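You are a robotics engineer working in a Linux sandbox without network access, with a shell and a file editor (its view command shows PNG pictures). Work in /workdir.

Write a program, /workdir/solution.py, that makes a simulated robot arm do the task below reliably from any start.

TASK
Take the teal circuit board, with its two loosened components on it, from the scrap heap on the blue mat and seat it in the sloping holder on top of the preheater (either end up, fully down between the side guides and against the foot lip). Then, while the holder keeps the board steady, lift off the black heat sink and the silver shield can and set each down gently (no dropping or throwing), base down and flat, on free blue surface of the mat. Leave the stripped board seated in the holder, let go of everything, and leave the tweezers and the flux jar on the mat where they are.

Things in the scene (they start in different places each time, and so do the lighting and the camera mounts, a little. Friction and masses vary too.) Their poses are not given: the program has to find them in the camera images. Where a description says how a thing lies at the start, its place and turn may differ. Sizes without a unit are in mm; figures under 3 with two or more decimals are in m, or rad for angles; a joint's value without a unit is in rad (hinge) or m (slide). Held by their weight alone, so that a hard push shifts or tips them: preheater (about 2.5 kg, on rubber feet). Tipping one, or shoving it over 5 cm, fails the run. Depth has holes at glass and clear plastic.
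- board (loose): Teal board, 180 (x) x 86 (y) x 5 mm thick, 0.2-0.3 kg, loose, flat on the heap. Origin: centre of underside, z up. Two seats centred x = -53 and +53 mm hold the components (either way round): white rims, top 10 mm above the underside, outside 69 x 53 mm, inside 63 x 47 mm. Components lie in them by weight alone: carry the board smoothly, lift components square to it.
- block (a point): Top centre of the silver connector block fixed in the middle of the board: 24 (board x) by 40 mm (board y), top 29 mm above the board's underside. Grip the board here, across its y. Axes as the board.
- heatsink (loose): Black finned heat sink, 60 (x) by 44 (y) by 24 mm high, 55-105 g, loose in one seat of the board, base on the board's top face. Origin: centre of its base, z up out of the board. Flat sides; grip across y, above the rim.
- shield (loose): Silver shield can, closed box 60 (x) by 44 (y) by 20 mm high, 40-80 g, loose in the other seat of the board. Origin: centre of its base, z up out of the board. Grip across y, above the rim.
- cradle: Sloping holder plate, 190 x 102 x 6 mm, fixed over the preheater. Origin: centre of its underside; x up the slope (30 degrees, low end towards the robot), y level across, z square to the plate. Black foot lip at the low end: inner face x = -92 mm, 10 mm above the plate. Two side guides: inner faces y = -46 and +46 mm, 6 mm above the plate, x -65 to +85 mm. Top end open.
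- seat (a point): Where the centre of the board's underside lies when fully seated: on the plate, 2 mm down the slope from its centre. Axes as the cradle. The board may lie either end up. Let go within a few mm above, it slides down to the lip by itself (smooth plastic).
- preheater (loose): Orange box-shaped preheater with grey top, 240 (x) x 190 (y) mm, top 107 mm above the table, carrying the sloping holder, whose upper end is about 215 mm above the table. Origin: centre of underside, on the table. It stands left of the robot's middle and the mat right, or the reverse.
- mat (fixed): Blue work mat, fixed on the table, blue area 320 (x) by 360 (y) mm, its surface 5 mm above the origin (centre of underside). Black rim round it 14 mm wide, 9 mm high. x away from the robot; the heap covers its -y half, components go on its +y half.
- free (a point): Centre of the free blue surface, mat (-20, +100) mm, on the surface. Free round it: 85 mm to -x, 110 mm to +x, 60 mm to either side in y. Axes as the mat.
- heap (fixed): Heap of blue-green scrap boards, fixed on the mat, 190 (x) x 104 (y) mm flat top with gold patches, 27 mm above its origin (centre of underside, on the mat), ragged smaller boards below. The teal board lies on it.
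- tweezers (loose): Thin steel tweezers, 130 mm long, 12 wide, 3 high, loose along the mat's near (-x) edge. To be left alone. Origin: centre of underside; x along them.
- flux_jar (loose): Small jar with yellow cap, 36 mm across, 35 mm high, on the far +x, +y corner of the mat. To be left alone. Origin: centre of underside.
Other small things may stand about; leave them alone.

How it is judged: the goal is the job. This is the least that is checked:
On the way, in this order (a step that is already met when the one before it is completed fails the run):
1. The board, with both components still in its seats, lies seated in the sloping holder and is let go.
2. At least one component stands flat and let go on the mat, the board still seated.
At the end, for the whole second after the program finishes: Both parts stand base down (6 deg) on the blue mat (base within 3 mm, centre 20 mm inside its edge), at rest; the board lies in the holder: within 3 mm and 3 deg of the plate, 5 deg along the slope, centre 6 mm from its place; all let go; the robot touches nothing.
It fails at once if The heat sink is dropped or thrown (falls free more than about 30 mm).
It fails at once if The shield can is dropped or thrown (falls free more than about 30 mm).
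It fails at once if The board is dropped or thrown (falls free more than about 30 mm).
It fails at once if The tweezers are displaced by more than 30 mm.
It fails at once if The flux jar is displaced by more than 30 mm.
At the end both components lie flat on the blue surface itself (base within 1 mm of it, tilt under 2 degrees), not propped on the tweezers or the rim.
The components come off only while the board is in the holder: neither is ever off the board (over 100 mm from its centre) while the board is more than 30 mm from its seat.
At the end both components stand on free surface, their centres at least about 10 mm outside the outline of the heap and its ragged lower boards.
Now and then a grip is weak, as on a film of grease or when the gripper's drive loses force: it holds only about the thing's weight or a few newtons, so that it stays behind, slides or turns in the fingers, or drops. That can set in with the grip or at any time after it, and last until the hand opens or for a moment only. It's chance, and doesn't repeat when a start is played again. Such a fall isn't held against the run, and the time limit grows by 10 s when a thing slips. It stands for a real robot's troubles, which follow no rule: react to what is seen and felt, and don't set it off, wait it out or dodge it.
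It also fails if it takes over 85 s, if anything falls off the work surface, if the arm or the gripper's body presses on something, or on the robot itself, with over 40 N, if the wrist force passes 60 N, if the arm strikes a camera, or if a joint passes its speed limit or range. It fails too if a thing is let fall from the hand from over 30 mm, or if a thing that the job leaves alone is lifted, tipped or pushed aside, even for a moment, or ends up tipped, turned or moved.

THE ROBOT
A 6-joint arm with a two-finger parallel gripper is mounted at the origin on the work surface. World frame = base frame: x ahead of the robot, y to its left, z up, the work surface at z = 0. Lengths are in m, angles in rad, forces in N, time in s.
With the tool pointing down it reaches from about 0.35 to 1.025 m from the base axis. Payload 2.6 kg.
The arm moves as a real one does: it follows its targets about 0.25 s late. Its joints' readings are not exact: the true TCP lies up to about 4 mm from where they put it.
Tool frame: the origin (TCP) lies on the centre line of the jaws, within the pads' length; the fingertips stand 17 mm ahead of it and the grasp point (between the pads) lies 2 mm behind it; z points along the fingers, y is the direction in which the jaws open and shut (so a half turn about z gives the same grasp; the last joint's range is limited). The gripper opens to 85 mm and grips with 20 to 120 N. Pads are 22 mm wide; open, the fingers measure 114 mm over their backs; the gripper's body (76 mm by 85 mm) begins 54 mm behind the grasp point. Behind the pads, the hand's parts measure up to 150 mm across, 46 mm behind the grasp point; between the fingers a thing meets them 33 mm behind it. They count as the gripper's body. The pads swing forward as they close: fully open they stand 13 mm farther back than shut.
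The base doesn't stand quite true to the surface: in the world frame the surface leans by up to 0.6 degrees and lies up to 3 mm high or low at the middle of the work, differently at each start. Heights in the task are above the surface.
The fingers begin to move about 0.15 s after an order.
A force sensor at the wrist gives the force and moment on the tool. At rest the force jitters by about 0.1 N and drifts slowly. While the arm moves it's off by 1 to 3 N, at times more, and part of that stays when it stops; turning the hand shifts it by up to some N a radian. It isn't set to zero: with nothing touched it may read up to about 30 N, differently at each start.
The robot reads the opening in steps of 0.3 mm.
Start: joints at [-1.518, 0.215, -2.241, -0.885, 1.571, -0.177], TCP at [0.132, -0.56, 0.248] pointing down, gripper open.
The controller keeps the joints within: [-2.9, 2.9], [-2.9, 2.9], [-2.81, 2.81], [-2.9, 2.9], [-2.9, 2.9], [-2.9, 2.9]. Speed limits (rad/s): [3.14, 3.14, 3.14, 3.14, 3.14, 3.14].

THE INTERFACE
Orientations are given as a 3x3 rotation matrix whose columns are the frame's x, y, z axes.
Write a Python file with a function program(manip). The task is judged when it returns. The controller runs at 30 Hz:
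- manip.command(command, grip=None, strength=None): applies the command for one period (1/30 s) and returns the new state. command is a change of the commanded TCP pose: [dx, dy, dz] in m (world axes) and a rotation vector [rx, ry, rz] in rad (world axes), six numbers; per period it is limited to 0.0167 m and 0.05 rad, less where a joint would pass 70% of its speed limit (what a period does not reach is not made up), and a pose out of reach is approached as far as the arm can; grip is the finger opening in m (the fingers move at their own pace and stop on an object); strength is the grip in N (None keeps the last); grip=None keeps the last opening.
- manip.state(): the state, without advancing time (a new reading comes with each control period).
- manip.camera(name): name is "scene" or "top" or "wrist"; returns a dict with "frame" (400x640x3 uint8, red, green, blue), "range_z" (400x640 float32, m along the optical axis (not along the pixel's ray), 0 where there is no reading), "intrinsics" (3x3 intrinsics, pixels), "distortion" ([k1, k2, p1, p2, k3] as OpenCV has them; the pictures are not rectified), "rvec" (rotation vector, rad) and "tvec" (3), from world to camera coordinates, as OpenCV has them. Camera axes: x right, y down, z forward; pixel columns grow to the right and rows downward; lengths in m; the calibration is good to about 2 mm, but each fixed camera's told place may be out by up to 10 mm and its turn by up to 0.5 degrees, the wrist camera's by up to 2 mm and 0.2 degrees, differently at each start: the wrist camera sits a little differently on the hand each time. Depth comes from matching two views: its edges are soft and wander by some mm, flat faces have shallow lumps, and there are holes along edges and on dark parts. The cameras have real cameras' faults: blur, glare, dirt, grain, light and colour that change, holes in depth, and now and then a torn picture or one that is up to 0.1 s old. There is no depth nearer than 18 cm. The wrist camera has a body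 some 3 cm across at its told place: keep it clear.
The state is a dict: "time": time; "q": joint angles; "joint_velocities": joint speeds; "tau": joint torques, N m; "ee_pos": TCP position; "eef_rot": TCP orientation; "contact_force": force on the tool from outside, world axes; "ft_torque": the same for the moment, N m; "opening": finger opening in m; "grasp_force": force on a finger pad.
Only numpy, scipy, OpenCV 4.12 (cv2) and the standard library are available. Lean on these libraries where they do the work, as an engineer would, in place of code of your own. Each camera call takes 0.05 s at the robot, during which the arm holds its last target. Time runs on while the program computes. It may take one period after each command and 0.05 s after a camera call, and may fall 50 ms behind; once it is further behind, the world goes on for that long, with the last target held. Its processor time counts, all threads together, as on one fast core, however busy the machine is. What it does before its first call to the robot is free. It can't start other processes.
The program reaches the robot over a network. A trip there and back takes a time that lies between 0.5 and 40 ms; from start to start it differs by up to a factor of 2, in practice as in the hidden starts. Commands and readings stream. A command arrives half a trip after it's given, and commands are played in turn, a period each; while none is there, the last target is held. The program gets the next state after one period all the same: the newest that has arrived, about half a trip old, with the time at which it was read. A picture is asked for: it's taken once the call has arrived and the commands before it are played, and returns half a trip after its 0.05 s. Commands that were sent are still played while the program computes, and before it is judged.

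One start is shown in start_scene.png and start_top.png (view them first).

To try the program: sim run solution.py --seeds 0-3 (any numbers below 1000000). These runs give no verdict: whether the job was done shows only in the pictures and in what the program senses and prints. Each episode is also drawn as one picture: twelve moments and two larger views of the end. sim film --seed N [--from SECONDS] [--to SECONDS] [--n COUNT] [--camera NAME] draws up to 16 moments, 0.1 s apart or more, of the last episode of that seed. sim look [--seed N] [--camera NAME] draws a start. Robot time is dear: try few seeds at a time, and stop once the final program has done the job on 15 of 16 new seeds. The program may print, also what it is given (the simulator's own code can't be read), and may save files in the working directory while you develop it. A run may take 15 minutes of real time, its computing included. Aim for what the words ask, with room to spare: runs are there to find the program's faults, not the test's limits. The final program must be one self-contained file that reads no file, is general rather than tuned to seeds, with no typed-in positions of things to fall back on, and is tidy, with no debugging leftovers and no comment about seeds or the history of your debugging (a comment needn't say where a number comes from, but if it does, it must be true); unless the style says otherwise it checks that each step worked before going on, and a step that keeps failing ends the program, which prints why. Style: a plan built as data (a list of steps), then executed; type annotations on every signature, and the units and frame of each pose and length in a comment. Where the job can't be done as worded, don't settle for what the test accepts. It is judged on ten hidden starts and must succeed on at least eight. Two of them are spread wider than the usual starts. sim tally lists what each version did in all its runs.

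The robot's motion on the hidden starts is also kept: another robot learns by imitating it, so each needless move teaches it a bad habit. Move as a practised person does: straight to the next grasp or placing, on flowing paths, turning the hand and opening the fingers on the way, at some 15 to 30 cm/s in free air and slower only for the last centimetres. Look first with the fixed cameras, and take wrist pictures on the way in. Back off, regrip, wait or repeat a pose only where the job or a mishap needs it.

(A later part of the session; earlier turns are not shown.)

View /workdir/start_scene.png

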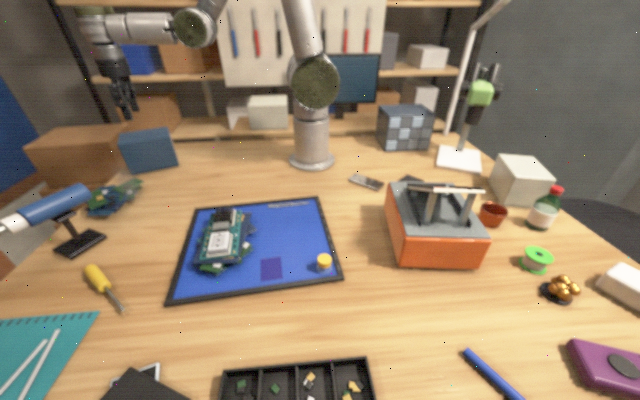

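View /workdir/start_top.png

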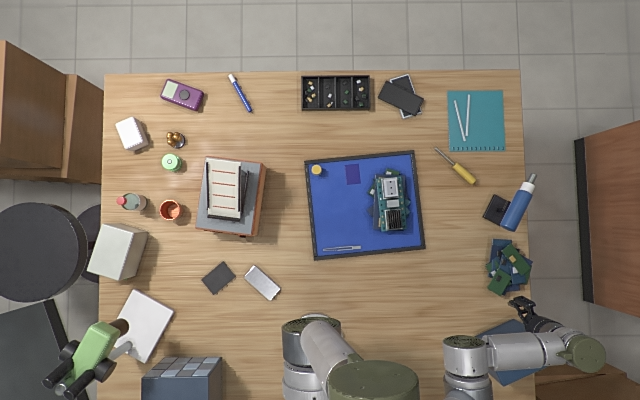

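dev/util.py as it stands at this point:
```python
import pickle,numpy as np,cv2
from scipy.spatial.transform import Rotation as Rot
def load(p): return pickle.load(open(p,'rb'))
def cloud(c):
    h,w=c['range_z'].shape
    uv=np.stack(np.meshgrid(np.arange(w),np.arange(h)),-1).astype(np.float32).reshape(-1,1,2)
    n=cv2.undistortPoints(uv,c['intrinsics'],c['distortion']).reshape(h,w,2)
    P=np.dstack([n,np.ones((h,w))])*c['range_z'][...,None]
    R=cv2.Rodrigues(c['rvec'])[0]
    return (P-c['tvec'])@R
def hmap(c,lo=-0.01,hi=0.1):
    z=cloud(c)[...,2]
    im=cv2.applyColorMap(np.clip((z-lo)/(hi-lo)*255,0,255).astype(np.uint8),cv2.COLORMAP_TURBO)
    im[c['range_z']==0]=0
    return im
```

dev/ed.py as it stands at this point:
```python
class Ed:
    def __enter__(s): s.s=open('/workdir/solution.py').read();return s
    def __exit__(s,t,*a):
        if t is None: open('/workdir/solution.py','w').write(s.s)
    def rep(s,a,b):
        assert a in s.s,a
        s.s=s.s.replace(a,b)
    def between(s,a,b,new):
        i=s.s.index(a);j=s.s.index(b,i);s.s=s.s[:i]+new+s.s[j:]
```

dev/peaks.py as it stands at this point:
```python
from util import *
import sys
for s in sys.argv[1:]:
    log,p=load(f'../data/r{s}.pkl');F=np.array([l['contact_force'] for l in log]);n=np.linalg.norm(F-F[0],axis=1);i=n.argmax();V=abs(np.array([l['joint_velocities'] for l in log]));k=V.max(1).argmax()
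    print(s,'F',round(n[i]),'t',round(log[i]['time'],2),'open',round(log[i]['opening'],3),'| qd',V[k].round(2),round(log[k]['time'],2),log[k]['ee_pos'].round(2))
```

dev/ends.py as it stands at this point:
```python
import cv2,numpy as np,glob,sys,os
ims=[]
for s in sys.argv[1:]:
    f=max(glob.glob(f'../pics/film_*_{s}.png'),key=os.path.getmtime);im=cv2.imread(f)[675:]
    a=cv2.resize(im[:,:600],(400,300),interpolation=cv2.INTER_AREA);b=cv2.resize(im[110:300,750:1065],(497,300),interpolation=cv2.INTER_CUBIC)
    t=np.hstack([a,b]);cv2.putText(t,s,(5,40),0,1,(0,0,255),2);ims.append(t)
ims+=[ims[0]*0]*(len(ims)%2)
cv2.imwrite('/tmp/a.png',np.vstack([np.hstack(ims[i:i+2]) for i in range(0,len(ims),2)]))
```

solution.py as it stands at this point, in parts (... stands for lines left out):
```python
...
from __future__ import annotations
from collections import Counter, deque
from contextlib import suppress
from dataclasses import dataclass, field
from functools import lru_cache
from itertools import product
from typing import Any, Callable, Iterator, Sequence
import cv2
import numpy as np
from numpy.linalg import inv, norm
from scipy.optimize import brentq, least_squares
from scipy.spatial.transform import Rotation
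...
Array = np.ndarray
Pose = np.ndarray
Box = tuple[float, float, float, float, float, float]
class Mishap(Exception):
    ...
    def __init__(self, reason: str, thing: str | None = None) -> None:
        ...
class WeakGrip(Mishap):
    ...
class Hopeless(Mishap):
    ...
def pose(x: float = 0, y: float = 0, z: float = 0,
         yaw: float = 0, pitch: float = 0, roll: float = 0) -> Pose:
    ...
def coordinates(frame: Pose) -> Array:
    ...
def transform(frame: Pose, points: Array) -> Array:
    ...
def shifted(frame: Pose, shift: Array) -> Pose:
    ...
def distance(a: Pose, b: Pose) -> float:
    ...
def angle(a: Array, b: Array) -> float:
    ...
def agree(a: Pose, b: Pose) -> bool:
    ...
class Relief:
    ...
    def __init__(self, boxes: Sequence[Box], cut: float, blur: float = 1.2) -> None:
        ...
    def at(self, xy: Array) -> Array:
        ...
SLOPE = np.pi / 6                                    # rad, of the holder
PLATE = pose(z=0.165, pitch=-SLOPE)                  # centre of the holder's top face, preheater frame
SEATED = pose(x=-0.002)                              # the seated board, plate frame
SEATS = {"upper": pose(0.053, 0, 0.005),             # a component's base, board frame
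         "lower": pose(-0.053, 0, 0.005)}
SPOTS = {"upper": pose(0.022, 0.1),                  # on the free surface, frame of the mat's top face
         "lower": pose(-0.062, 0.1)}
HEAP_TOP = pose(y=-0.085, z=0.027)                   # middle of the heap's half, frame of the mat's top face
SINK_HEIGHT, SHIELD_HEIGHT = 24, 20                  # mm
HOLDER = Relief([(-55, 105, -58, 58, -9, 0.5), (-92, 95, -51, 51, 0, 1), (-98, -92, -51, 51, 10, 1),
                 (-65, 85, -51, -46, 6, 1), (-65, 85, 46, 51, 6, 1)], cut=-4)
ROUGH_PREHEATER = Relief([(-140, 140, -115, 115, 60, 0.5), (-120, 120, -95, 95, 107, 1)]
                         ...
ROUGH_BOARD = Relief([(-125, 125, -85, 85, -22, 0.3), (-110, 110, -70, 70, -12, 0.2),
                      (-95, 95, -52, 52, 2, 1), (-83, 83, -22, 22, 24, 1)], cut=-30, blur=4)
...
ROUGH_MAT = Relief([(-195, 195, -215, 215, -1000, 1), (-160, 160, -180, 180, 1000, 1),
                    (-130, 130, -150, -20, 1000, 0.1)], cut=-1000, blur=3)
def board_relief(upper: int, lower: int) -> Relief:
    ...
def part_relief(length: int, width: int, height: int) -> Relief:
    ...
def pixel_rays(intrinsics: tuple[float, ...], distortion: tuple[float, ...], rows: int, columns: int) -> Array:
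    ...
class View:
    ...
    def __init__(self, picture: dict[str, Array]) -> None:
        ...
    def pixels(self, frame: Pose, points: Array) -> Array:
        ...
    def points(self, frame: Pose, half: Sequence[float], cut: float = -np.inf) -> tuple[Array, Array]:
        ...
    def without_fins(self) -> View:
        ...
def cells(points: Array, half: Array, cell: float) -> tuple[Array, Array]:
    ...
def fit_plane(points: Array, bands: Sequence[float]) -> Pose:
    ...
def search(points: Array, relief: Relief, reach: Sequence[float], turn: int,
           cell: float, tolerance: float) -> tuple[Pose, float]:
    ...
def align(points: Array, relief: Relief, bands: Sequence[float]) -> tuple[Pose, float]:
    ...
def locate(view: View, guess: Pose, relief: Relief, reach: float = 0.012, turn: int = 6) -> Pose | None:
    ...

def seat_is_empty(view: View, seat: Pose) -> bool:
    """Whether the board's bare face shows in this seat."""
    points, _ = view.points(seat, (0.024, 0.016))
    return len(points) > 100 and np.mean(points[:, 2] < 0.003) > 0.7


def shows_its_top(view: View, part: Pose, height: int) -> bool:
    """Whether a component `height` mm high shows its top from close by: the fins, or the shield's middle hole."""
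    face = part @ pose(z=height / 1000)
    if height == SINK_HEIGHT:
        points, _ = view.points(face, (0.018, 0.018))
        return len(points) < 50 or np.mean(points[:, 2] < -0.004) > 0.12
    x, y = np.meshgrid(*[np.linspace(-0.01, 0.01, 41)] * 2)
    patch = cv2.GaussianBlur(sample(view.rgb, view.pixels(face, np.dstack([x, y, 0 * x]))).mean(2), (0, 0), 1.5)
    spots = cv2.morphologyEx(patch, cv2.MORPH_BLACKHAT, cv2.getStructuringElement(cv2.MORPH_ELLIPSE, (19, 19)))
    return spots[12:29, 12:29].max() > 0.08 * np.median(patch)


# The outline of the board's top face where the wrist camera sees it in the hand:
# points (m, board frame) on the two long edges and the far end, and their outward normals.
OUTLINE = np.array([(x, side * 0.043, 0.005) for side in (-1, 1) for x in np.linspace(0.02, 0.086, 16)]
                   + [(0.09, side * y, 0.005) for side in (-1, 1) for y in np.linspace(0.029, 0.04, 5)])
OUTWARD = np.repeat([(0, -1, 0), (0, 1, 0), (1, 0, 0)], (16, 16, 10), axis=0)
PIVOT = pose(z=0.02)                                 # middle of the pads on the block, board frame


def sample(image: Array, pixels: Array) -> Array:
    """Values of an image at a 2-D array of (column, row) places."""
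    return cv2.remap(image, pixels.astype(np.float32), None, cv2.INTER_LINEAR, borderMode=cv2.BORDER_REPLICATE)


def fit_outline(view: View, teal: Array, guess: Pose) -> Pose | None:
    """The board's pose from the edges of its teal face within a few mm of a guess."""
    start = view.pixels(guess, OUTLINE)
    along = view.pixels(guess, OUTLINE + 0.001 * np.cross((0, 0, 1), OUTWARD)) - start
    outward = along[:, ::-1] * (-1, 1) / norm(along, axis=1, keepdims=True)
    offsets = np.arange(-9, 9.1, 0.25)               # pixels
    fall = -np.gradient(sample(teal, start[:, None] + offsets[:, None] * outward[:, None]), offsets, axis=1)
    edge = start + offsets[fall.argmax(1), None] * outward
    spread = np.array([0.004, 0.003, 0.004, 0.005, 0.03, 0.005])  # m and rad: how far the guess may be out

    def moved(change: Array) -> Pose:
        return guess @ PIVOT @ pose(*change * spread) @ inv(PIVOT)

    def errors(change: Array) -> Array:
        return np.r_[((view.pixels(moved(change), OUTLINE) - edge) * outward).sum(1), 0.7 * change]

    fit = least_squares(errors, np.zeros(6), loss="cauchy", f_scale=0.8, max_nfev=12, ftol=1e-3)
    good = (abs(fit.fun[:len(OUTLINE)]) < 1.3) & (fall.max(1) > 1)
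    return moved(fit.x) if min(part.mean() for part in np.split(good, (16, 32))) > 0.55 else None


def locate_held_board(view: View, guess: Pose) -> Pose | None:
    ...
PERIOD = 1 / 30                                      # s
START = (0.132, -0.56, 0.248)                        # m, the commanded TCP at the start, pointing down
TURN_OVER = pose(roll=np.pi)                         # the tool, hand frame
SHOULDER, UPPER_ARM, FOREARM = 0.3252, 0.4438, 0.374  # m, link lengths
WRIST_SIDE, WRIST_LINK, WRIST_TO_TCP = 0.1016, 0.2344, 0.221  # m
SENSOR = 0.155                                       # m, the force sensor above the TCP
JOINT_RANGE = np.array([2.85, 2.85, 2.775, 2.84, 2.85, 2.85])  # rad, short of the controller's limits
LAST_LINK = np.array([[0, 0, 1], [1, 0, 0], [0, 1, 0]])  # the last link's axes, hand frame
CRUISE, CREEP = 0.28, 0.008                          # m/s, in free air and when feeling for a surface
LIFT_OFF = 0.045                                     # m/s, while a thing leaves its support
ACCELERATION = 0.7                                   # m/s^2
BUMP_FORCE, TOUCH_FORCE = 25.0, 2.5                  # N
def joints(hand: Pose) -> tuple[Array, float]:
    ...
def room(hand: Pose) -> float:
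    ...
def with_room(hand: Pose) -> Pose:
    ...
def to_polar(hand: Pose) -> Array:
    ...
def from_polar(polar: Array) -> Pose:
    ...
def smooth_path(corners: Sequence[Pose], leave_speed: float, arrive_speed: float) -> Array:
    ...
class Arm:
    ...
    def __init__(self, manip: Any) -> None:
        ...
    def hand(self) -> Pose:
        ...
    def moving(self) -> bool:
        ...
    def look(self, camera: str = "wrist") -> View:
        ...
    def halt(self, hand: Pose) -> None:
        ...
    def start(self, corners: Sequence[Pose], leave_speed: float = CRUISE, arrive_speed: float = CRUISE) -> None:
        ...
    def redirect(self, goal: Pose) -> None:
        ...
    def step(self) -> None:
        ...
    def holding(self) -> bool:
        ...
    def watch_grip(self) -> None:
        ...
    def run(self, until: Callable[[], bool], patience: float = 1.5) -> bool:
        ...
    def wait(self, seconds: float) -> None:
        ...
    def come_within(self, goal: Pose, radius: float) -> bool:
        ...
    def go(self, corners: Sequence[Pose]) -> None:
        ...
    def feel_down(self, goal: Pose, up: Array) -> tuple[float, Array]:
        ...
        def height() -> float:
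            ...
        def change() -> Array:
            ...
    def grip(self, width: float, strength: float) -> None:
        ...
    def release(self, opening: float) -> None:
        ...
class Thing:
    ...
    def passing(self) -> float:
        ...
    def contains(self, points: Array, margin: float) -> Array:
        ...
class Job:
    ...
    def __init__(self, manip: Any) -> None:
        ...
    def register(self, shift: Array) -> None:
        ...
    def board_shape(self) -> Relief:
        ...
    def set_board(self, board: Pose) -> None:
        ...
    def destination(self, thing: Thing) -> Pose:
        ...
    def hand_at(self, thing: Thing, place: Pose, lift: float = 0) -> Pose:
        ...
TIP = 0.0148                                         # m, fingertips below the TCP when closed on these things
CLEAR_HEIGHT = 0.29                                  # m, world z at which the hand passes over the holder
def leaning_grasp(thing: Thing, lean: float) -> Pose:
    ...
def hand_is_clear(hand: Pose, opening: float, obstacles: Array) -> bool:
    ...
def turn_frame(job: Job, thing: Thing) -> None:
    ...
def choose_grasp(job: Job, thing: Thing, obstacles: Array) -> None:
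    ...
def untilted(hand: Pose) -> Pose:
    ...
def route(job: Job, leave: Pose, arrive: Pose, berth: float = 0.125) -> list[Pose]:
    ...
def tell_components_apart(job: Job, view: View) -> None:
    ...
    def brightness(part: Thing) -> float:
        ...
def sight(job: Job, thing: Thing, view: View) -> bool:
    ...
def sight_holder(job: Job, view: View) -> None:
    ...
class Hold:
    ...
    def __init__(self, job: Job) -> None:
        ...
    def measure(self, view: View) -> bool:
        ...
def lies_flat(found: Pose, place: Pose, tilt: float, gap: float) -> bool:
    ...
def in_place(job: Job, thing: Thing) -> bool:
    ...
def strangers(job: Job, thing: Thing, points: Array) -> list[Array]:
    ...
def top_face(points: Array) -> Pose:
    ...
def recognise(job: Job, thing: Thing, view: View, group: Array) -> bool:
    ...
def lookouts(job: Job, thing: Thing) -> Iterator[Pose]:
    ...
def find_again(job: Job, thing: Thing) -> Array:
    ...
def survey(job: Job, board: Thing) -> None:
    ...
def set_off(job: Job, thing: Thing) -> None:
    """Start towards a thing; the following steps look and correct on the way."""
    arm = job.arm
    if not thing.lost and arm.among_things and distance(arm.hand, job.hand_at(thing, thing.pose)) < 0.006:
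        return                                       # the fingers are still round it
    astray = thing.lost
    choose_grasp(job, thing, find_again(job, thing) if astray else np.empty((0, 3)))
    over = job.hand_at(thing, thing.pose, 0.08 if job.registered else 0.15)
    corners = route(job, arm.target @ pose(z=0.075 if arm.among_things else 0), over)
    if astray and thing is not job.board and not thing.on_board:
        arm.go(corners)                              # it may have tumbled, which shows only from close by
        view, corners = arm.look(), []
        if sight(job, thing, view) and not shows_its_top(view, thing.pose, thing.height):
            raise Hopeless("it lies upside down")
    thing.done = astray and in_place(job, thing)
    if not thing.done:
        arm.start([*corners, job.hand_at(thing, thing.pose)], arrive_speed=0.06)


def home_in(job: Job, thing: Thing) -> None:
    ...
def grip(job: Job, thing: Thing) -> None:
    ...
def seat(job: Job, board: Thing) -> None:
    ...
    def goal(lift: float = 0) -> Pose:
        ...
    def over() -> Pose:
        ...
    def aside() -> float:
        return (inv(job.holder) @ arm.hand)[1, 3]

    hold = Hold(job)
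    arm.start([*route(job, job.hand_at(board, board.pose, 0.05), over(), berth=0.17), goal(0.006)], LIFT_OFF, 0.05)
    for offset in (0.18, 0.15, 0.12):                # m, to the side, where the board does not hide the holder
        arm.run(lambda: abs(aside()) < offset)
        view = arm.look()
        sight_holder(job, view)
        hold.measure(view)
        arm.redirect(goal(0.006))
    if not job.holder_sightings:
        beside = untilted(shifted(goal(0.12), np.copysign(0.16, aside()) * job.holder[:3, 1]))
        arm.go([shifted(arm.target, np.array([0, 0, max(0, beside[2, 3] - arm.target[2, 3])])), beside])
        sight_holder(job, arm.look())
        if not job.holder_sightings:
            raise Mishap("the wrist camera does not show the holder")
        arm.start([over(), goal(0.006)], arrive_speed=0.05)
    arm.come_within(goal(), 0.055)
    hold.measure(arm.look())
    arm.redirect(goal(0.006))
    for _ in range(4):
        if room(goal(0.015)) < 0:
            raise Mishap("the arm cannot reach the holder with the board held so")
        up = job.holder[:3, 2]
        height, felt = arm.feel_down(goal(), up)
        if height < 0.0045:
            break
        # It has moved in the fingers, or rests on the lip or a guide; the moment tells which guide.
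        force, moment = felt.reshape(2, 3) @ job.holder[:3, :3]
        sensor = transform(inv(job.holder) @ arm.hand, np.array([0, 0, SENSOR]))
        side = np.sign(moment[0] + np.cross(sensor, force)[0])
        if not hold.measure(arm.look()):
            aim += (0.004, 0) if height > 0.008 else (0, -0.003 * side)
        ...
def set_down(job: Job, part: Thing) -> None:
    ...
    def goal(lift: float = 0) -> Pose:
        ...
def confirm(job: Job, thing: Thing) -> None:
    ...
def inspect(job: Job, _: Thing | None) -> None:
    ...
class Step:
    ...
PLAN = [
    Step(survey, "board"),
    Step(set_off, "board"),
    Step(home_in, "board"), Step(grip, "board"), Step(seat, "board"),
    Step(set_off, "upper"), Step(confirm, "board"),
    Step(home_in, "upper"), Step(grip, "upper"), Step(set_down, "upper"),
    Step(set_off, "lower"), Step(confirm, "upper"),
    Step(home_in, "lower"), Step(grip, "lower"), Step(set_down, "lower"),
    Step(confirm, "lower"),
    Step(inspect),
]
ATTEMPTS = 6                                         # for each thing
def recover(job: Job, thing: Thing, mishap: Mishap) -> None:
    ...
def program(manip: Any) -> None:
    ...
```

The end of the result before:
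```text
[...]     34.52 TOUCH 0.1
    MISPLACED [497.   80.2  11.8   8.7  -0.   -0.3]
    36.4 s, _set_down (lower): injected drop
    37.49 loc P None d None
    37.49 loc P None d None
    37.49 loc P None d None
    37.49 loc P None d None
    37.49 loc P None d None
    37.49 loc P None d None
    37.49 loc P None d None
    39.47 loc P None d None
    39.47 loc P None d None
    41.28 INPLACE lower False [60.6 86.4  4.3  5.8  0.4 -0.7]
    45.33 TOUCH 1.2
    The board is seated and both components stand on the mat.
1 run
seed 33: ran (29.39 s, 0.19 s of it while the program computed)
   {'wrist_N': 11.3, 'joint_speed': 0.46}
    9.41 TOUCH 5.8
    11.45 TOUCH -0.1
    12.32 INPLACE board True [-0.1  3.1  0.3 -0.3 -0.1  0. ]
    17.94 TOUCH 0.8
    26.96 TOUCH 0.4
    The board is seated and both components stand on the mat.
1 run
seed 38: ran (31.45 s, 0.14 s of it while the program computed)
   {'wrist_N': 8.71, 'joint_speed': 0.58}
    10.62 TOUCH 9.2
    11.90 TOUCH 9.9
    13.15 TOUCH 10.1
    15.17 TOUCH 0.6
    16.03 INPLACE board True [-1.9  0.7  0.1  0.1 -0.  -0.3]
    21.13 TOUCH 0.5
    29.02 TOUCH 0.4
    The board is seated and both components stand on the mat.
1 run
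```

```bash
cd /workdir/dev; grep -E "held|TOUCH" /tmp/fullD.txt | head -12; cat > t4.py <<'E'
import sys;sys.path.insert(0,'..')
from util import *
from solution import *
import re
txt=open('../data/all.txt').read();ims=[]
for s in [15,18,20]+list(range(28,45)):
    log,p=load(f'../data/r{s}.pkl');blk=txt.split(f'seed {s}: ')[-1].split('\nseed')[0];o=[]
    for m in re.findall(r'(\S+) loc P \[(.*?)\]',blk):
        T=pose(*np.array(m[1].split(),float)/[1e3,1e3,1e3,57.3,57.3,57.3]);c=min(p,key=lambda c:abs(c['st']['time']-.08-float(m[0])));v=View(c)
        if np.linalg.norm(c['st']['ee_pos']-T[:3,3])>.15: continue
        face=T@pose(z=.022);x,y=np.meshgrid(*[np.linspace(-.015,.015,61)]*2)
        raw=sample(v.rgb,v.pixels(face,np.dstack([x,y,0*x]))).mean(2);patch=cv2.GaussianBlur(raw,(0,0),1.5)
        sp=cv2.morphologyEx(patch,cv2.MORPH_BLACKHAT,cv2.getStructuringElement(cv2.MORPH_ELLIPSE,(19,19)))
        q,_=v.points(T@pose(z=.024),(.018,.018))
        o.append((int(np.median(patch)),round(float(sp[22:39,22:39].max()),1),len(q),round(float(np.mean(q[:,2]<-.004)),2),round(float(q[:,2].std()*1e3),1)))
        t=cv2.resize(raw,(120,120)).astype(np.uint8);cv2.putText(t,str(s),(0,15),0,.5,255);ims.append(t)
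    print(s,o)
ims+=[ims[0]*0]*(-len(ims)%13);cv2.imwrite('/tmp/a.png',np.vstack([np.hstack(ims[i:i+13]) for i in range(0,len(ims),13)]))
E
python3 t4.py
```

View /tmp/a.png

```text
    6.82   held [ 0.6 -1.  -2.4 -0.1 -0.1  0. ]
    6.97   held [-0.   0.1 -1.9 -0.  -0.   0. ]
    7.15   held [ 0.1  0.1 -1.8 -0.1  0.2 -0. ]
    9.93   held [-0.  -0.  -1.9 -0.  -0.2  0. ]
    10.62 TOUCH 9.2 [-2.82 -0.34  8.1  -0.3   0.42 -0.12] [ 1.2  0.1  7.9 -0.  -0.1  0.1]
    10.62   held [-0.4  0.  -1.6  0.2  1.8 -0. ]
    11.90 TOUCH 9.9 [-4.76 -1.21  8.32 -0.61  0.77 -0.23] [-0.6  0.9  8.5  0.  -0.  -0. ]
    11.90   held [-0.1  0.1 -0.  -0.  -0.  -0. ]
    13.15 TOUCH 10.1 [-4.56  0.51  7.73 -0.04  0.83 -0.08] [-0.7  0.8  8.3  0.   0.1 -0. ]
    13.15   held [-0.2  0.1  0.3 -0.1  0.1 -0. ]
    15.17 TOUCH 0.6 [-1.34  0.11  2.98 -0.12  0.2  -0.06] [-0.   0.2  0.6 -0.  -0.1  0. ]
    21.13 TOUCH 0.5 [-0.38  0.56  2.58  0.03  0.17 -0.02] [-0.2  0.1  0.5 -0.  -0.  -0. ]
15 [(108, 17.6, 277, 0.19, 2.9), (201, 58.5, 446, 0.45, 0.6)]
18 [(78, 3.3, 217, 0.22, 3.3), (179, 58.8, 466, 0.46, 0.7), (176, 21.1, 481, 0.44, 0.6)]
20 [(149, 62.6, 560, 0.43, 0.6), (56, 54.7, 167, 0.0, 0.7)]
28 [(162, 71.0, 572, 0.51, 0.6), (100, 11.7, 214, 0.11, 2.5)]
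29 [(57, 38.7, 182, 0.19, 3.8), (77, 73.3, 214, 0.15, 2.9), (223, 98.1, 333, 0.55, 0.5)]
30 [(213, 99.2, 579, 0.47, 0.6), (55, 53.2, 221, 0.17, 2.9)]
31 [(71, 19.7, 231, 0.22, 3.3), (145, 29.5, 562, 0.49, 0.7)]
32 [(164, 99.5, 458, 0.5, 0.7), (191, 55.5, 578, 0.45, 0.7), (87, 0.8, 412, 0.0, 0.6), (82, 1.4, 488, 0.0, 0.5)]
33 [(212, 71.0, 585, 0.5, 0.6), (83, 42.4, 244, 0.17, 2.6)]
34 [(218, 112.3, 541, 0.51, 0.6), (61, 28.6, 135, 0.0, 0.7)]
35 [(216, 77.0, 562, 0.47, 0.6), (98, 87.1, 153, 0.01, 0.8)]
36 [(227, 115.8, 485, 0.46, 0.7), (227, 115.8, 486, 0.46, 0.7), (223, 132.4, 555, 0.47, 0.6), (85, 79.9, 201, 0.11, 3.0)]
37 [(231, 80.5, 587, 0.56, 0.6), (90, 70.2, 169, 0.0, 0.8)]
38 [(187, 83.9, 575, 0.43, 0.7), (65, 65.2, 227, 0.13, 2.7)]
39 [(76, 23.7, 205, 0.19, 3.3), (223, 112.7, 517, 0.5, 0.6)]
40 [(79, 29.4, 208, 0.19, 3.0), (215, 111.2, 530, 0.45, 0.6)]
41 [(52, 62.5, 480, 0.21, 2.1), (53, 62.1, 479, 0.22, 2.1), (73, 49.4, 467, 0.1, 1.7), (183, 111.5, 483, 0.46, 0.7), (183, 111.4, 491, 0.45, 0.7), (189, 113.3, 574, 0.47, 0.6)]
42 [(80, 40.9, 295, 0.27, 3.1), (220, 115.2, 566, 0.45, 0.6)]
43 [(204, 113.0, 560, 0.48, 0.7), (60, 69.2, 204, 0.12, 2.4)]
44 [(71, 56.5, 262, 0.19, 3.5), (198, 103.4, 557, 0.47, 0.6)]
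```

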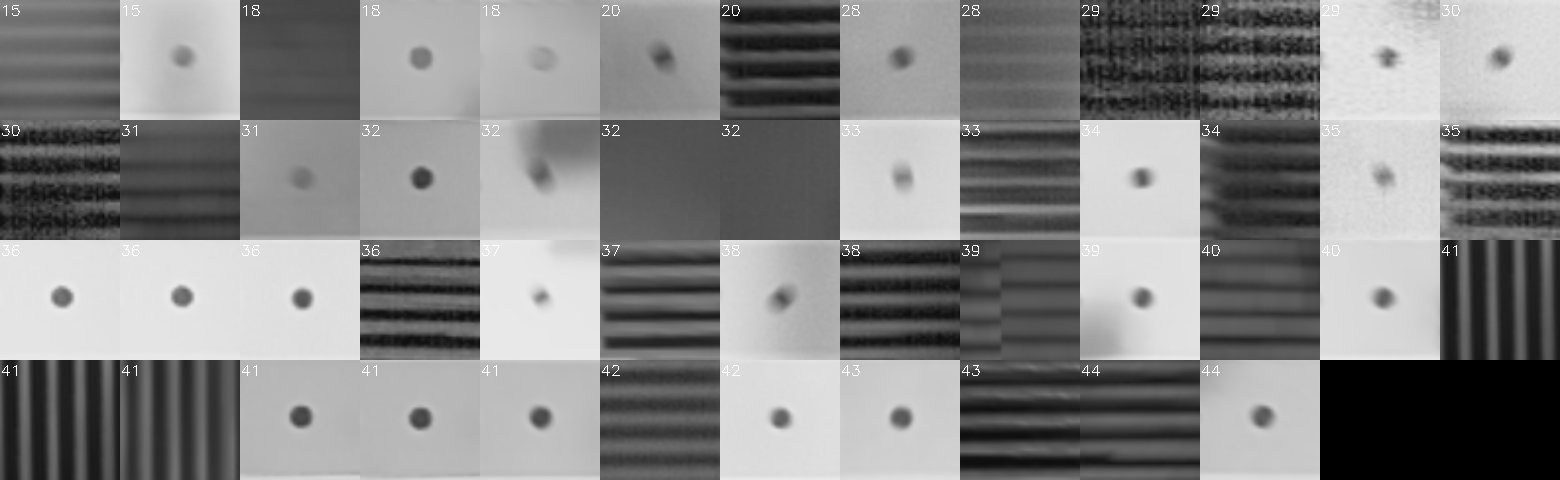

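```bash
cd /workdir/dev; python3 - <<'E'
from ed import Ed
with Ed() as e:
    e.between("def shows_its_top","# The outline of the board's top",'''def sample(image: Array, pixels: Array) -> Array:
    """Values of an image at a 2-D array of (column, row) places."""
    return cv2.remap(image, pixels.astype(np.float32), None, cv2.INTER_LINEAR, borderMode=cv2.BORDER_REPLICATE)


def has_dark_marks(view: View, face: Pose) -> bool:
    """Whether a face's middle shows the gaps between fins or the shield's hole; the bases are plain."""
    x, y = np.meshgrid(*[np.linspace(-0.015, 0.015, 61)] * 2)  # m, face frame
    patch = cv2.GaussianBlur(sample(view.rgb, view.pixels(face, np.dstack([x, y, 0 * x]))).mean(2), (0, 0), 1.5)
    marks = cv2.morphologyEx(patch, cv2.MORPH_BLACKHAT, cv2.getStructuringElement(cv2.MORPH_ELLIPSE, (19, 19)))
    return marks[22:39, 22:39].max() > 9


''')
    i=e.s.rindex("def sample(");j=e.s.index("def fit_outline");e.s=e.s[:i]+e.s[j:]
    e.rep("not shows_its_top(view, thing.pose, thing.height)","not has_dark_marks(view, thing.pose @ pose(z=thing.height / 1000))")
    e.rep('''        if not hold.measure(arm.look()):
''','''        if not hold.measure(arm.look()) or height > 0.008:
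''')
E
cat > prof.py <<'E'
from util import *
import sys
rows=[]
for s in sys.argv[1:]:
    log,p=load(f'../data/r{s}.pkl');t=np.array([l['time'] for l in log]);P=np.array([l['ee_pos'] for l in log]);v=np.linalg.norm(np.gradient(P,t,axis=0),axis=1)
    im=np.full((330,1800,3),255,np.uint8)
    for y in(.1,.2,.3): cv2.line(im,(0,320-int(y*900)),(1300,320-int(y*900)),(220,220,220))
    for c in p: cv2.line(im,(int(c['st']['time']*45),310),(int(c['st']['time']*45),330),(0,160,0))
    cv2.polylines(im,[np.c_[t*45,320-v*900].astype(np.int32)],0,(0,0,0));cv2.polylines(im,[np.c_[t*45,320-900*np.array([l['opening'] for l in log])].astype(np.int32)],0,(0,0,255))
    cv2.polylines(im,[np.c_[1580-P[:,1]*450,320-P[:,2]*900].astype(np.int32)],0,(255,0,0));rows.append(im)
cv2.imwrite('/tmp/a.png',np.vstack(rows))
E
python3 prof.py 34 37 42 44
```

View /tmp/a.png

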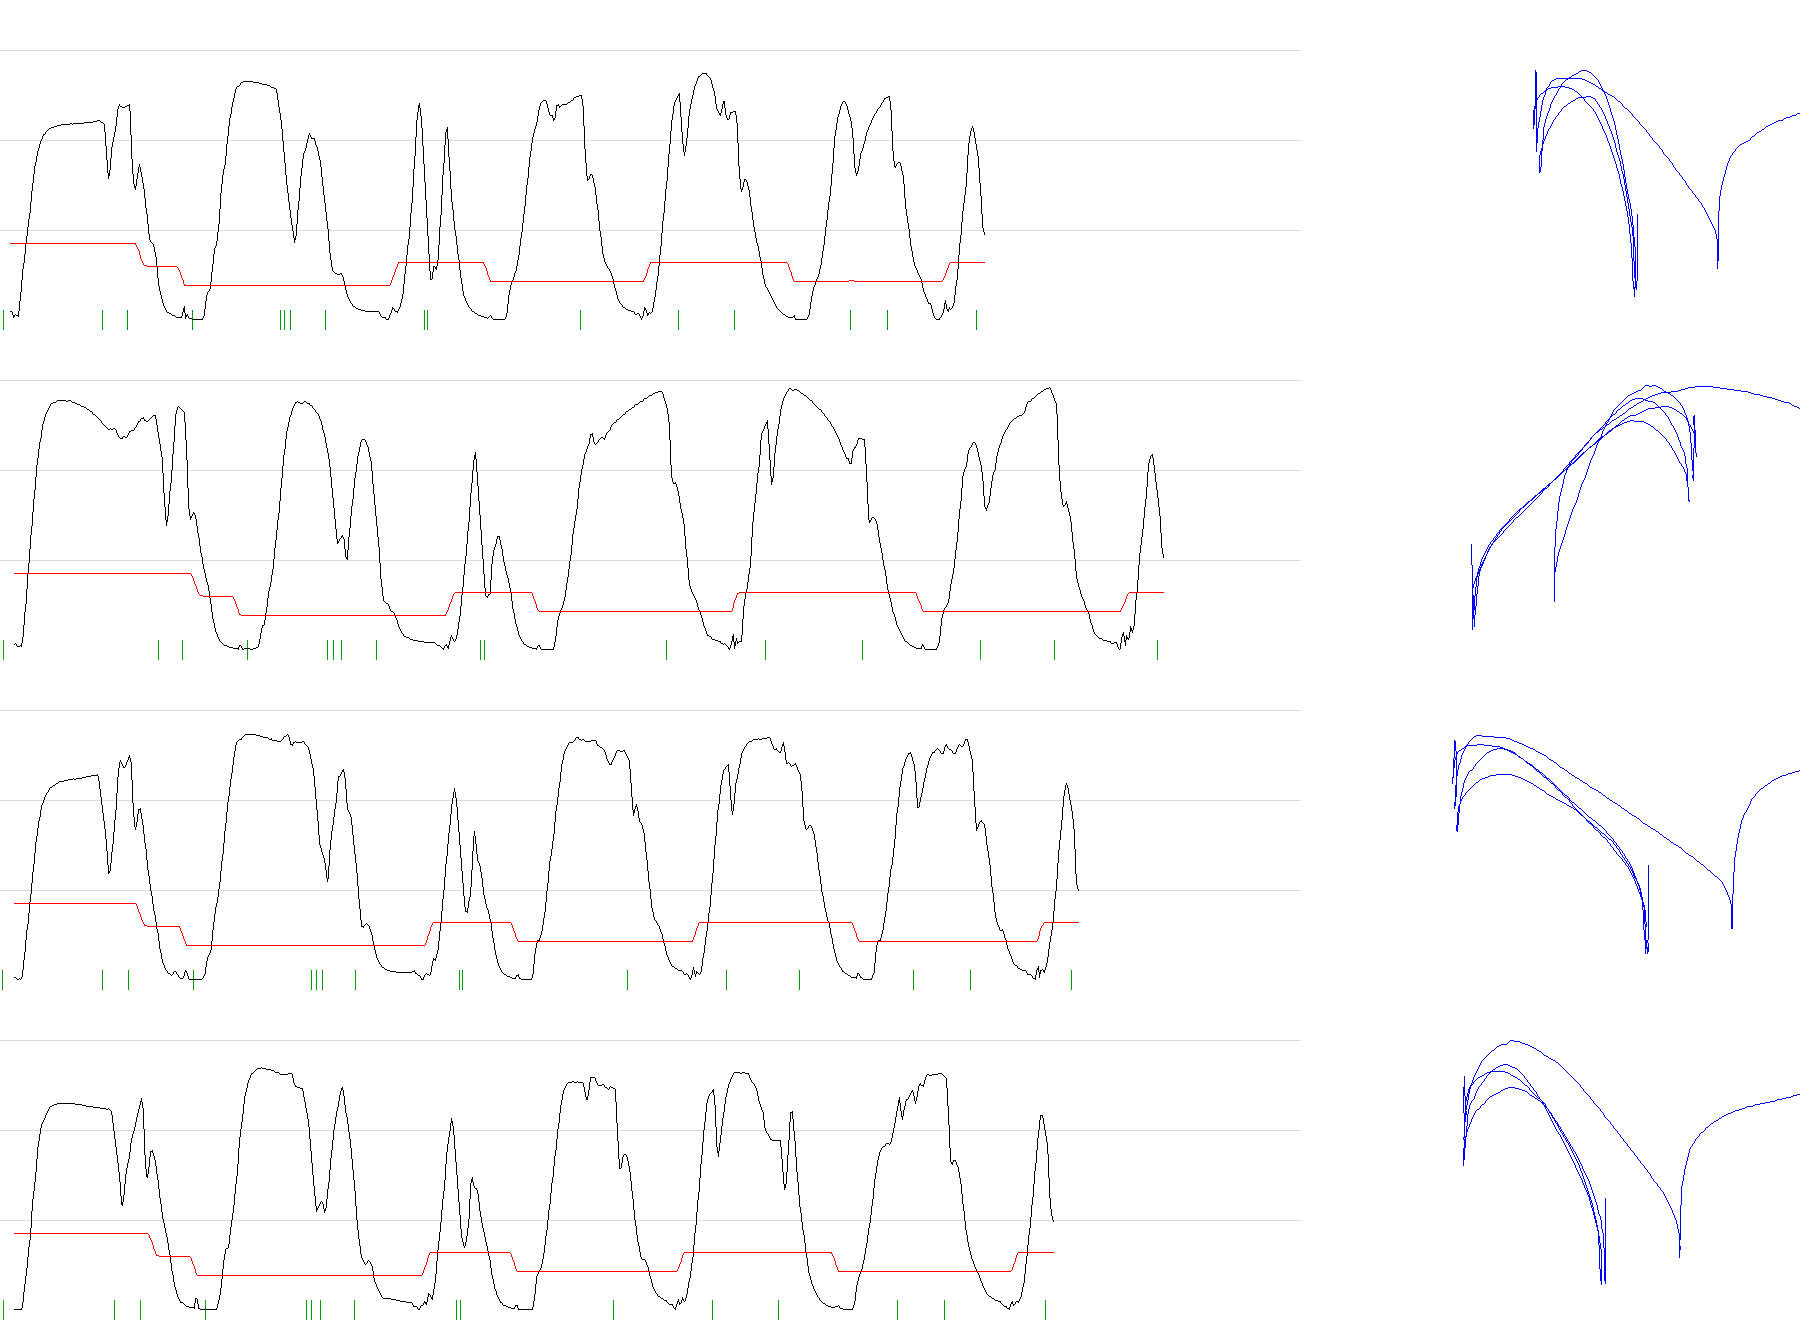

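```bash
cd /workdir/dev; python3 - <<'E'
from util import *
import glob
m=[]
for f in glob.glob('../data/r*.pkl'):
    log,p=load(f);F=np.array([l['contact_force'][2] for l in log]);Z=np.array([l['ee_pos'][2] for l in log]);G=np.array([l['grasp_force'] for l in log])
    c=[F[i]-np.median(F[i-13:i-3]) for i in range(14,len(F)) if G[i]>20 and G[i-14]>20 and .045<Z[i]<.075 and Z[i]<Z[i-1]-.0005 and log[i]['opening']>.041]
    if c:m.append(max(c))
print(np.round(sorted(m)[-10:],1),len(m))
E
cd ..; wc -l solution.py; awk 'length>120{print FILENAME": "FNR": "length}' solution.py; sed -n '/^# -* the arm/,$p' solution.py | head -420
```

```text
[0.8 0.8 0.8 0.8 0.9 1.  1.  1.1 1.3 1.3] 36
1171 solution.py
solution.py: 712: 122
solution.py: 908: 121
# ---------------------------------------------------------------- the arm

PERIOD = 1 / 30                                      # s
START = (0.132, -0.56, 0.248)                        # m, the commanded TCP at the start, pointing down
TURN_OVER = pose(roll=np.pi)                         # the tool, hand frame
SHOULDER, UPPER_ARM, FOREARM = 0.3252, 0.4438, 0.374  # m, link lengths
WRIST_SIDE, WRIST_LINK, WRIST_TO_TCP = 0.1016, 0.2344, 0.221  # m
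SENSOR = 0.155                                       # m, the force sensor above the TCP
JOINT_RANGE = np.array([2.85, 2.85, 2.775, 2.84, 2.85, 2.85])  # rad, short of the controller's limits
LAST_LINK = np.array([[0, 0, 1], [1, 0, 0], [0, 1, 0]])  # the last link's axes, hand frame
CRUISE, CREEP = 0.28, 0.008                          # m/s, in free air and when feeling for a surface
LIFT_OFF = 0.045                                     # m/s, while a thing leaves its support
ACCELERATION = 0.7                                   # m/s^2
BUMP_FORCE, TOUCH_FORCE = 25.0, 2.5                  # N


def joints(hand: Pose) -> tuple[Array, float]:
    """Joint angles for a hand pose, and how far (m) the forearm's end stands out from the base axis."""
    wrist = hand[:3, 3] + WRIST_TO_TCP * hand[:3, 2]
    radius = max(np.hypot(*wrist[:2]), WRIST_SIDE)
    base = np.arctan2(wrist[1], wrist[0]) - np.arcsin(WRIST_SIDE / radius)
    tilt, swing, spin = Rotation.from_matrix(pose(yaw=-base)[:3, :3] @ hand[:3, :3] @ LAST_LINK).as_euler("YZY")
    out = np.sqrt(radius ** 2 - WRIST_SIDE ** 2) - WRIST_LINK * np.sin(tilt)
    up = wrist[2] - SHOULDER - WRIST_LINK * np.cos(tilt)
    fold = np.arccos(np.clip((out ** 2 + up ** 2 - UPPER_ARM ** 2 - FOREARM ** 2) / (2 * UPPER_ARM * FOREARM), -1, 1))
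    lift = np.arctan2(out, up) - np.arctan2(FOREARM * np.sin(fold), UPPER_ARM + FOREARM * np.cos(fold))
    return np.array([base, lift, -fold, tilt - lift - fold, swing, -spin]), out


def room(hand: Pose) -> float:
    """Positive if the arm takes this pose without folding onto its joint limits or its base."""
    angles, out = joints(hand)
    return min((JOINT_RANGE - abs(angles))[1:4].min(), 3 * (out - 0.14))


def with_room(hand: Pose) -> Pose:
    """The pose, moved outward and upward, parallel to the holder's slope, until the arm has room."""
    if room(hand) >= 0:
        return hand
    away = np.r_[np.cos(SLOPE) * hand[:2, 3] / norm(hand[:2, 3]), np.sin(SLOPE)]
    return shifted(hand, away * brentq(lambda d: room(shifted(hand, away * d)), 0, 0.45, xtol=1e-4))


def to_polar(hand: Pose) -> Array:
    """Radius, bearing and height about the base axis (m, rad, m), then yaw, pitch and roll (rad)."""
    x, y, *rest = coordinates(hand)
    return np.array([np.hypot(x, y), np.arctan2(y, x), *rest])


def from_polar(polar: Array) -> Pose:
    """The inverse of to_polar()."""
    return pose(polar[0] * np.cos(polar[1]), polar[0] * np.sin(polar[1]), *polar[2:])


def smooth_path(corners: Sequence[Pose], leave_speed: float, arrive_speed: float) -> Array:
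    """Polar targets, one per period, on a curve that rounds the corners; the speeds (m/s) hold at its ends."""
    corner = np.array([to_polar(c) for c in corners])
    metric = np.array([1, corner[:, 0].mean(), 1, 0.22, 0.22, 0.22])  # m for a unit of each coordinate
    legs = norm(np.diff(corner, axis=0) * metric, axis=1) + 1e-9
    u = np.linspace(0, 1, 30)[:, None]
    pieces = [corner[:1]]
    for i in range(1, len(corner) - 1):
        enter = corner[i] + (corner[i - 1] - corner[i]) * min(0.5, 1.5 * legs[i] / legs[i - 1])
        leave = corner[i] + (corner[i + 1] - corner[i]) * min(0.5, 1.5 * legs[i - 1] / legs[i])
        pieces.append((1 - u) ** 2 * enter + 2 * u * (1 - u) * corner[i] + u ** 2 * leave)
    curve = np.vstack(pieces + [corner[-1:]])
    arc = np.r_[0, np.cumsum(norm(np.diff(curve, axis=0) * metric, axis=1))]
    s = np.linspace(0, arc[-1], 400)                 # m along the curve
    speed = np.full(len(s), CRUISE)
    for travelled, slow in ((s, leave_speed), (s[::-1], arrive_speed)):
        speed = np.minimum(speed, np.sqrt(CREEP ** 2 + 2 * ACCELERATION * travelled))
        speed = np.minimum(speed, np.sqrt(slow ** 2 + 2 * ACCELERATION * np.maximum(travelled - 0.012, 0)))
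    time = np.r_[0, np.cumsum(2 * s[1] / (speed[1:] + speed[:-1]))]
    reached = np.interp(np.arange(1, time[-1] // PERIOD + 2) * PERIOD, time, s)
    return np.column_stack([np.interp(reached, arc, values) for values in curve.T])


class Arm:
    """Follows a path one period at a time, watching the grip and the wrist force."""

    def __init__(self, manip: Any) -> None:
        self.manip = manip
        self.state = manip.state()
        self.target = pose(*START, yaw=coordinates(self.hand)[3])  # the commanded hand pose
        self.opening: float | None = None            # m, ordered
        self.strength: float | None = None           # N, ordered
        self.held_width = 0.0                        # m between the pads; 0 with nothing held
        self.gripped_at = self.target                # the hand pose at the latest grip
        self.among_things = False                    # the fingers are down round something
        self.unloaded = self.state["contact_force"]  # N, what the sensor reads in free air
        self.wrenches: deque[Array] = deque(maxlen=14)  # the latest forces (N) and moments (N m)
        self.halt(self.target)

    @property
    def hand(self) -> Pose:
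        """The measured hand pose."""
        tool = np.eye(4)
        tool[:3, :3], tool[:3, 3] = self.state["eef_rot"], self.state["ee_pos"]
        return tool @ TURN_OVER

    @property
    def moving(self) -> bool:
        """Whether some of the path is still to be commanded."""
        return len(self.path) > 0 or abs(self.correction - self.applied).max() > 3e-4

    def look(self, camera: str = "wrist") -> View:
        """Take a picture."""
        return View(self.manip.camera(camera))

    def halt(self, hand: Pose) -> None:
        """Drop the path and make for this pose."""
        self.path: deque[Array] = deque()
        self.end = to_polar(hand)
        self.correction, self.applied = np.zeros(6), np.zeros(6)  # polar offsets to the path

    def start(self, corners: Sequence[Pose], leave_speed: float = CRUISE, arrive_speed: float = CRUISE) -> None:
        """Set off round these corners to the last one."""
        corners = [with_room(c) for c in corners[:-1] if distance(c, self.target) > 0.001] + [with_room(corners[-1])]
        self.halt(corners[-1])
        self.path.extend(smooth_path([self.target, *corners], leave_speed, arrive_speed))
        self.among_things = False

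    def redirect(self, goal: Pose) -> None:
        """Bend the rest of the path towards a corrected goal."""
        self.correction = to_polar(goal) - self.end

    def step(self) -> None:
        """Command one period, in a step that the controller will not cut short."""
        self.applied += 0.25 * (self.correction - self.applied)
        wanted = with_room(from_polar((self.path.popleft() if self.path else self.end) + self.applied))
        shift = wanted[:3, 3] - self.target[:3, 3]
        turn = Rotation.from_matrix(wanted[:3, :3] @ self.target[:3, :3].T).as_rotvec()
        swing = abs(joints(wanted)[0] - joints(self.target)[0]).max()
        share = 1 / max(1, norm(shift) / 0.016, norm(turn) / 0.048, swing / 0.058)
        self.target = shifted(self.target, share * shift)
        self.target[:3, :3] = Rotation.from_rotvec(share * turn).as_matrix() @ self.target[:3, :3]
        self.state = self.manip.command(share * np.r_[shift, turn], self.opening, self.strength)
        self.wrenches.append(np.r_[self.state["contact_force"], self.state["ft_torque"]])

    @property
    def holding(self) -> bool:
        """Whether the thing that was gripped is still between the pads."""
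        return self.held_width > 0 and self.state["opening"] > self.held_width - 0.005

    def watch_grip(self) -> None:
        """Raise a Mishap if the thing is gone, or if the grip gives way before it has left its support."""
        if not self.held_width:
            return
        if not self.holding:
            raise Mishap("it slipped out of the fingers")
        if self.state["grasp_force"] < 0.7 * self.strength and distance(self.hand, self.gripped_at) < 0.002:
            raise WeakGrip("the grip gives way")

    def run(self, until: Callable[[], bool], patience: float = 1.5) -> bool:
        """Go on until the condition holds (True), or for `patience` s past the path's end (False)."""
        while not until():
            patience -= 0 if self.moving else PERIOD
            if patience < 0:
                return False
            self.step()
            self.watch_grip()
            force = self.state["contact_force"] - self.unloaded
            if norm(force) > BUMP_FORCE and force @ (self.target - self.hand)[:3, 3] < -0.003 * norm(force):
                self.halt(shifted(self.hand, 0.004 * force / norm(force)))
                self.wait(0.3)
                raise Mishap("the hand ran into something")
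        return True

    def wait(self, seconds: float) -> None:
        """Let the arm catch up for this long."""
        for _ in range(round(seconds / PERIOD)):
            self.step()

    def come_within(self, goal: Pose, radius: float) -> bool:
        """Go on until the hand is within `radius` (m) of the goal."""
        return self.run(lambda: distance(self.hand, goal) < radius)

    def go(self, corners: Sequence[Pose]) -> None:
        """Move round these corners and come to rest at the last one."""
        self.start(corners)
        self.run(lambda: not self.moving and distance(self.hand, self.target) < 0.003)

    def feel_down(self, goal: Pose, up: Array) -> tuple[float, Array]:
        """Finish the path, then creep against `up` until the held thing touches, at most 4 mm past the goal.

        Gives the height above the goal (m) and the change in force and moment (N, N m, world axes).
        """
        def height() -> float:
            return float((self.hand - goal)[:3, 3] @ up)

        def change() -> Array:
            return self.wrenches[-1] - np.median(list(self.wrenches)[:-4], axis=0)

        self.run(lambda: not self.path or distance(self.hand, goal) < 0.035)
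        self.among_things = True
        while height() > -0.004:
            if not self.path:
                creep = to_polar(shifted(self.target, -CREEP * PERIOD * up)) - to_polar(self.target)
                self.end = self.end + creep
            self.step()
            self.watch_grip()
            if change()[:3] @ up > TOUCH_FORCE:
                before, touched = self.wrenches[-1] - change(), height()
                self.halt(shifted(self.target, ((self.hand - self.target)[:3, 3] @ up + 0.002) * up))
                if abs(touched) > 0.0025:
                    self.wait(0.15)                  # a real contact stays, a jolt of the sensor passes
                felt = self.wrenches[-1] - before
                if felt[:3] @ up > TOUCH_FORCE:
                    return touched, felt
            elif (self.target - goal)[:3, 3] @ up < -0.012:
                break
        self.halt(self.hand)
        return height(), np.zeros(6)

    def grip(self, width: float, strength: float) -> None:
        """Close on a thing `width` m wide with `strength` N."""
        self.opening, self.strength, self.among_things = 0.0, strength, True
        self.run(lambda: self.state["opening"] < width + 0.002, patience=1)
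        self.wait(0.1)
        if not width - 0.006 < self.state["opening"] < width + 0.003:
            raise Mishap("the fingers did not close on it")
        self.held_width, self.gripped_at = self.state["opening"], self.hand

    def release(self, opening: float) -> None:
        """Open to `opening` m, returning once the pads are clear of what they held."""
        clear = min(self.state["opening"] + 0.004, opening - 0.001)
        self.opening, self.held_width = opening, 0.0
        for _ in range(30):
            if self.state["opening"] > clear:
                break
            self.step()


# ---------------------------------------------------------------- what is known

@dataclass
class Thing:
    """The board, or one of the two components."""
    name: str
    length: int                                      # mm, in its x
    width: int                                       # mm, in its y, across which it is gripped
    tip_height: float                                # m, of the fingertips above its base
    strength: float                                  # N
    height: int = 29                                 # mm
    pose: Pose = field(default_factory=lambda: np.eye(4))  # where it was last known to lie
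    grasp: Pose = field(default_factory=lambda: np.eye(4))  # the hand when it holds it, thing frame
    on_board: bool = False                           # a component that lies in its seat
    lost: bool = False                               # it has to be looked for
    done: bool = False                               # it has been seen where it belongs

    @property
    def passing(self) -> float:
        """The opening (m) at which the jaws pass it."""
        return self.width / 1000 + 0.02

    def contains(self, points: Array, margin: float) -> Array:
        """Which points (m, world) lie within `margin` m of its box."""
        local = transform(inv(self.pose), points) - (0, 0, self.height / 2000)
        return (abs(local) < np.array([self.length, self.width, self.height]) / 2000 + margin).all(1)


class Job:
    """The arm and all that has been measured."""

    def __init__(self, manip: Any) -> None:
        self.arm = Arm(manip)
        self.board = Thing("board", 24, 40, tip_height=0.0095, strength=55)  # the sizes of its block
        self.parts = {seat: Thing(seat, 60, 44, tip_height=0.0075, strength=35, on_board=True) for seat in SEATS}
        self.things = {"board": self.board, **self.parts}
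        self.mat, self.holder = pose(), pose()       # centres of their top faces
        self.holder_sightings: list[Array] = []      # the holder's coordinates in each wrist view, world
        self.scenery = np.empty((0, 3))              # m, world: points on everything as it stood at the start
        self.registered = False                      # the top camera's poses are tied to the wrist camera's
        self.off_centre = 0.0                        # m, hand y at which the wrist camera sees a centred thing

    def register(self, shift: Array) -> None:
        """Move the top camera's findings by the error (m) that the first wrist view shows in them."""
        if not self.registered:
            self.mat, self.holder = shifted(self.mat, shift), shifted(self.holder, shift)
            self.scenery = self.scenery + shift
            self.registered = True

    def board_shape(self) -> Relief:
        """The board with the components that it still carries."""
        return board_relief(*(part.height * part.on_board for part in self.parts.values()))

    def set_board(self, board: Pose) -> None:
        """Note the board's pose and with it those of the components on it."""
        self.board.pose = board
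        for seat, part in self.parts.items():
            if part.on_board:
                part.pose = board @ SEATS[seat]

    def destination(self, thing: Thing) -> Pose:
        """Where a thing belongs."""
        return self.holder @ SEATED if thing is self.board else self.mat @ SPOTS[thing.name]

    def hand_at(self, thing: Thing, place: Pose, lift: float = 0) -> Pose:
        """The hand's pose with the thing `lift` m above `place`."""
        return place @ pose(z=lift) @ thing.grasp


# ---------------------------------------------------------------- choosing grasps and routes

TIP = 0.0148                                         # m, fingertips below the TCP when closed on these things
CLEAR_HEIGHT = 0.29                                  # m, world z at which the hand passes over the holder


def leaning_grasp(thing: Thing, lean: float) -> Pose:
    """The hand (thing frame), leaning by `lean` rad about the jaws' axis, its lowest pad corner at tip height."""
    return pose(-0.008 * np.sin(lean), 0, thing.tip_height + 0.011 * abs(np.sin(lean)), pitch=lean) @ pose(z=TIP)


def hand_is_clear(hand: Pose, opening: float, obstacles: Array) -> bool:
    """Whether the hand, opened to `opening` m, keeps clear of the obstacle points (m, world)."""
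    x, y, z = transform(inv(hand), obstacles).T
    fingers = (abs(x) < 0.013) & (abs(y) < opening / 2 + 0.016) & (z > -TIP) & (z < 0.03)
    knuckles = (abs(x) < 0.023) & (abs(y) < 0.075) & (z > 0.025) & (z < 0.07)
    body = (abs(x) < 0.045) & (abs(y) < 0.05) & (z > 0.048)
    camera = (abs(x - 0.067) < 0.025) & (abs(y - 0.018) < 0.025) & (z > 0.1)
    return np.count_nonzero(fingers | knuckles | body | camera) < 8


def turn_frame(job: Job, thing: Thing) -> None:
    """Describe the thing anew, its frame turned to the next pair of sides that can be gripped."""
    if thing is job.board:
        upper, lower = job.parts.values()
        upper.height, lower.height = lower.height, upper.height
        job.set_board(thing.pose @ pose(yaw=np.pi))
    else:
        thing.pose = thing.pose @ pose(yaw=np.pi / 2)
        thing.length, thing.width = thing.width, thing.length


def choose_grasp(job: Job, thing: Thing, obstacles: Array) -> None:
    """Take the squarest grasp that suits taking and placing and avoids the obstacle points (m, world)."""
    options = []
    for turns in range(1 if thing.on_board else 2 if thing is job.board else 4):
        spin = abs(joints(thing.pose)[0][5])
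        for lean in np.radians([*range(0, 46, 3), -10, -20, -30]):
            grasp = pose(y=job.off_centre) @ leaning_grasp(thing, lean)
            hands = [place @ pose(z=lift) @ grasp for place in (thing.pose, job.destination(thing)) for lift in (0, 0.03)]
            if spin < 2.4 and all(room(hand) > 0.015 for hand in hands) \
                    and all(hand_is_clear(hand, thing.passing, obstacles) for hand in hands[:2]):
                options.append((abs(lean) + 0.2 * spin + 0.02 * thing.width, turns, grasp))
                break
        if not thing.on_board:
            turn_frame(job, thing)
    if not options:
        raise Hopeless("the hand cannot get at it")
    _, turns, thing.grasp = min(options, key=lambda option: option[0])
    for _ in range(turns):
        turn_frame(job, thing)


def untilted(hand: Pose) -> Pose:
    """The hand pose, raised and tilted back towards the vertical as far as the arm needs for room there."""
    for share in np.linspace(1, 0, 11):
        eased = pose(z=0.07 * (1 - share)) @ pose(*coordinates(hand) * (1, 1, 1, 1, share, share))
        if room(eased) > 0.05:
            break
    return eased


def route(job: Job, leave: Pose, arrive: Pose, berth: float = 0.125) -> list[Pose]:
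    """Corners from one hand pose to another, entering and leaving the holder `berth` m to its side."""
    ends = [inv(job.holder) @ leave, inv(job.holder) @ arrive]
    sides = [0 if abs(end[1, 3]) < 0.1 else np.sign(end[1, 3]) for end in ends]
    above = [side == 0 and end[2, 3] > 0.03 and abs(end[0, 3]) < 0.12 for side, end in zip(sides, ends)]
    between = []
    if sides[0] * sides[1] < 0:
        for share, side in ((0.35, sides[0]), (0.65, sides[1])):
            x, y, _ = transform(job.holder, np.array([-0.02, 0.08 * side, 0]))
            between.append(pose(x, y, CLEAR_HEIGHT, *((1 - share) * to_polar(leave) + share * to_polar(arrive))[3:]))
    elif distance(leave, arrive) > 0.08:
        for i, hand in enumerate((leave, arrive)):
            if above[i] and sides[1 - i]:
                aside = sides[1 - i] * min(berth, abs(ends[1 - i][1, 3])) - ends[i][1, 3]
                between.append(untilted(shifted(hand, aside * job.holder[:3, 1])))
            elif sides[i] == 0 and not above[i]:
                between.append(shifted(hand, np.array([0, 0, max(0, CLEAR_HEIGHT - hand[2, 3])])))
    return [leave, *between, arrive]


# ---------------------------------------------------------------- measuring and judging

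def tell_components_apart(job: Job, view: View) -> None:
    """The darker of the two components on the board is the heat sink."""
    def brightness(part: Thing) -> float:
        colours = view.points(part.pose, (0.022, 0.015))[1]
        return float(colours.mean()) if len(colours) else 0.0  # black fins may give no depth at all

    sink, shield = sorted(job.parts.values(), key=brightness)
    sink.height, shield.height = SINK_HEIGHT, SHIELD_HEIGHT


def sight(job: Job, thing: Thing, view: View) -> bool:
    """Update a thing's pose from a wrist view, if that shows it near where it was last known to lie."""
    if thing is job.board or thing.on_board:
        reach, turn = (0.012, 6) if job.registered else (0.03, 9)
        found = locate(view, job.board.pose, job.board_shape(), reach, turn)
        if found is not None:
            job.register((found - job.board.pose)[:3, 3])
            job.set_board(found)
    else:
        found = locate(view.without_fins() if thing.height == SINK_HEIGHT else view,
                       thing.pose, part_relief(thing.length, thing.width, thing.height))
        if found is not None:
            thing.pose = found
    return found is not None


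def sight_holder(job: Job, view: View) -> None:
    """Update the holder's pose to the median of the wrist views that have shown it."""
    found = locate(view, job.holder, HOLDER, *(() if job.holder_sightings else (0.027, 9)))
    if found is not None:
        job.holder_sightings.append(coordinates(found))
        job.holder = pose(*np.median(job.holder_sightings[-3:], axis=0))
```

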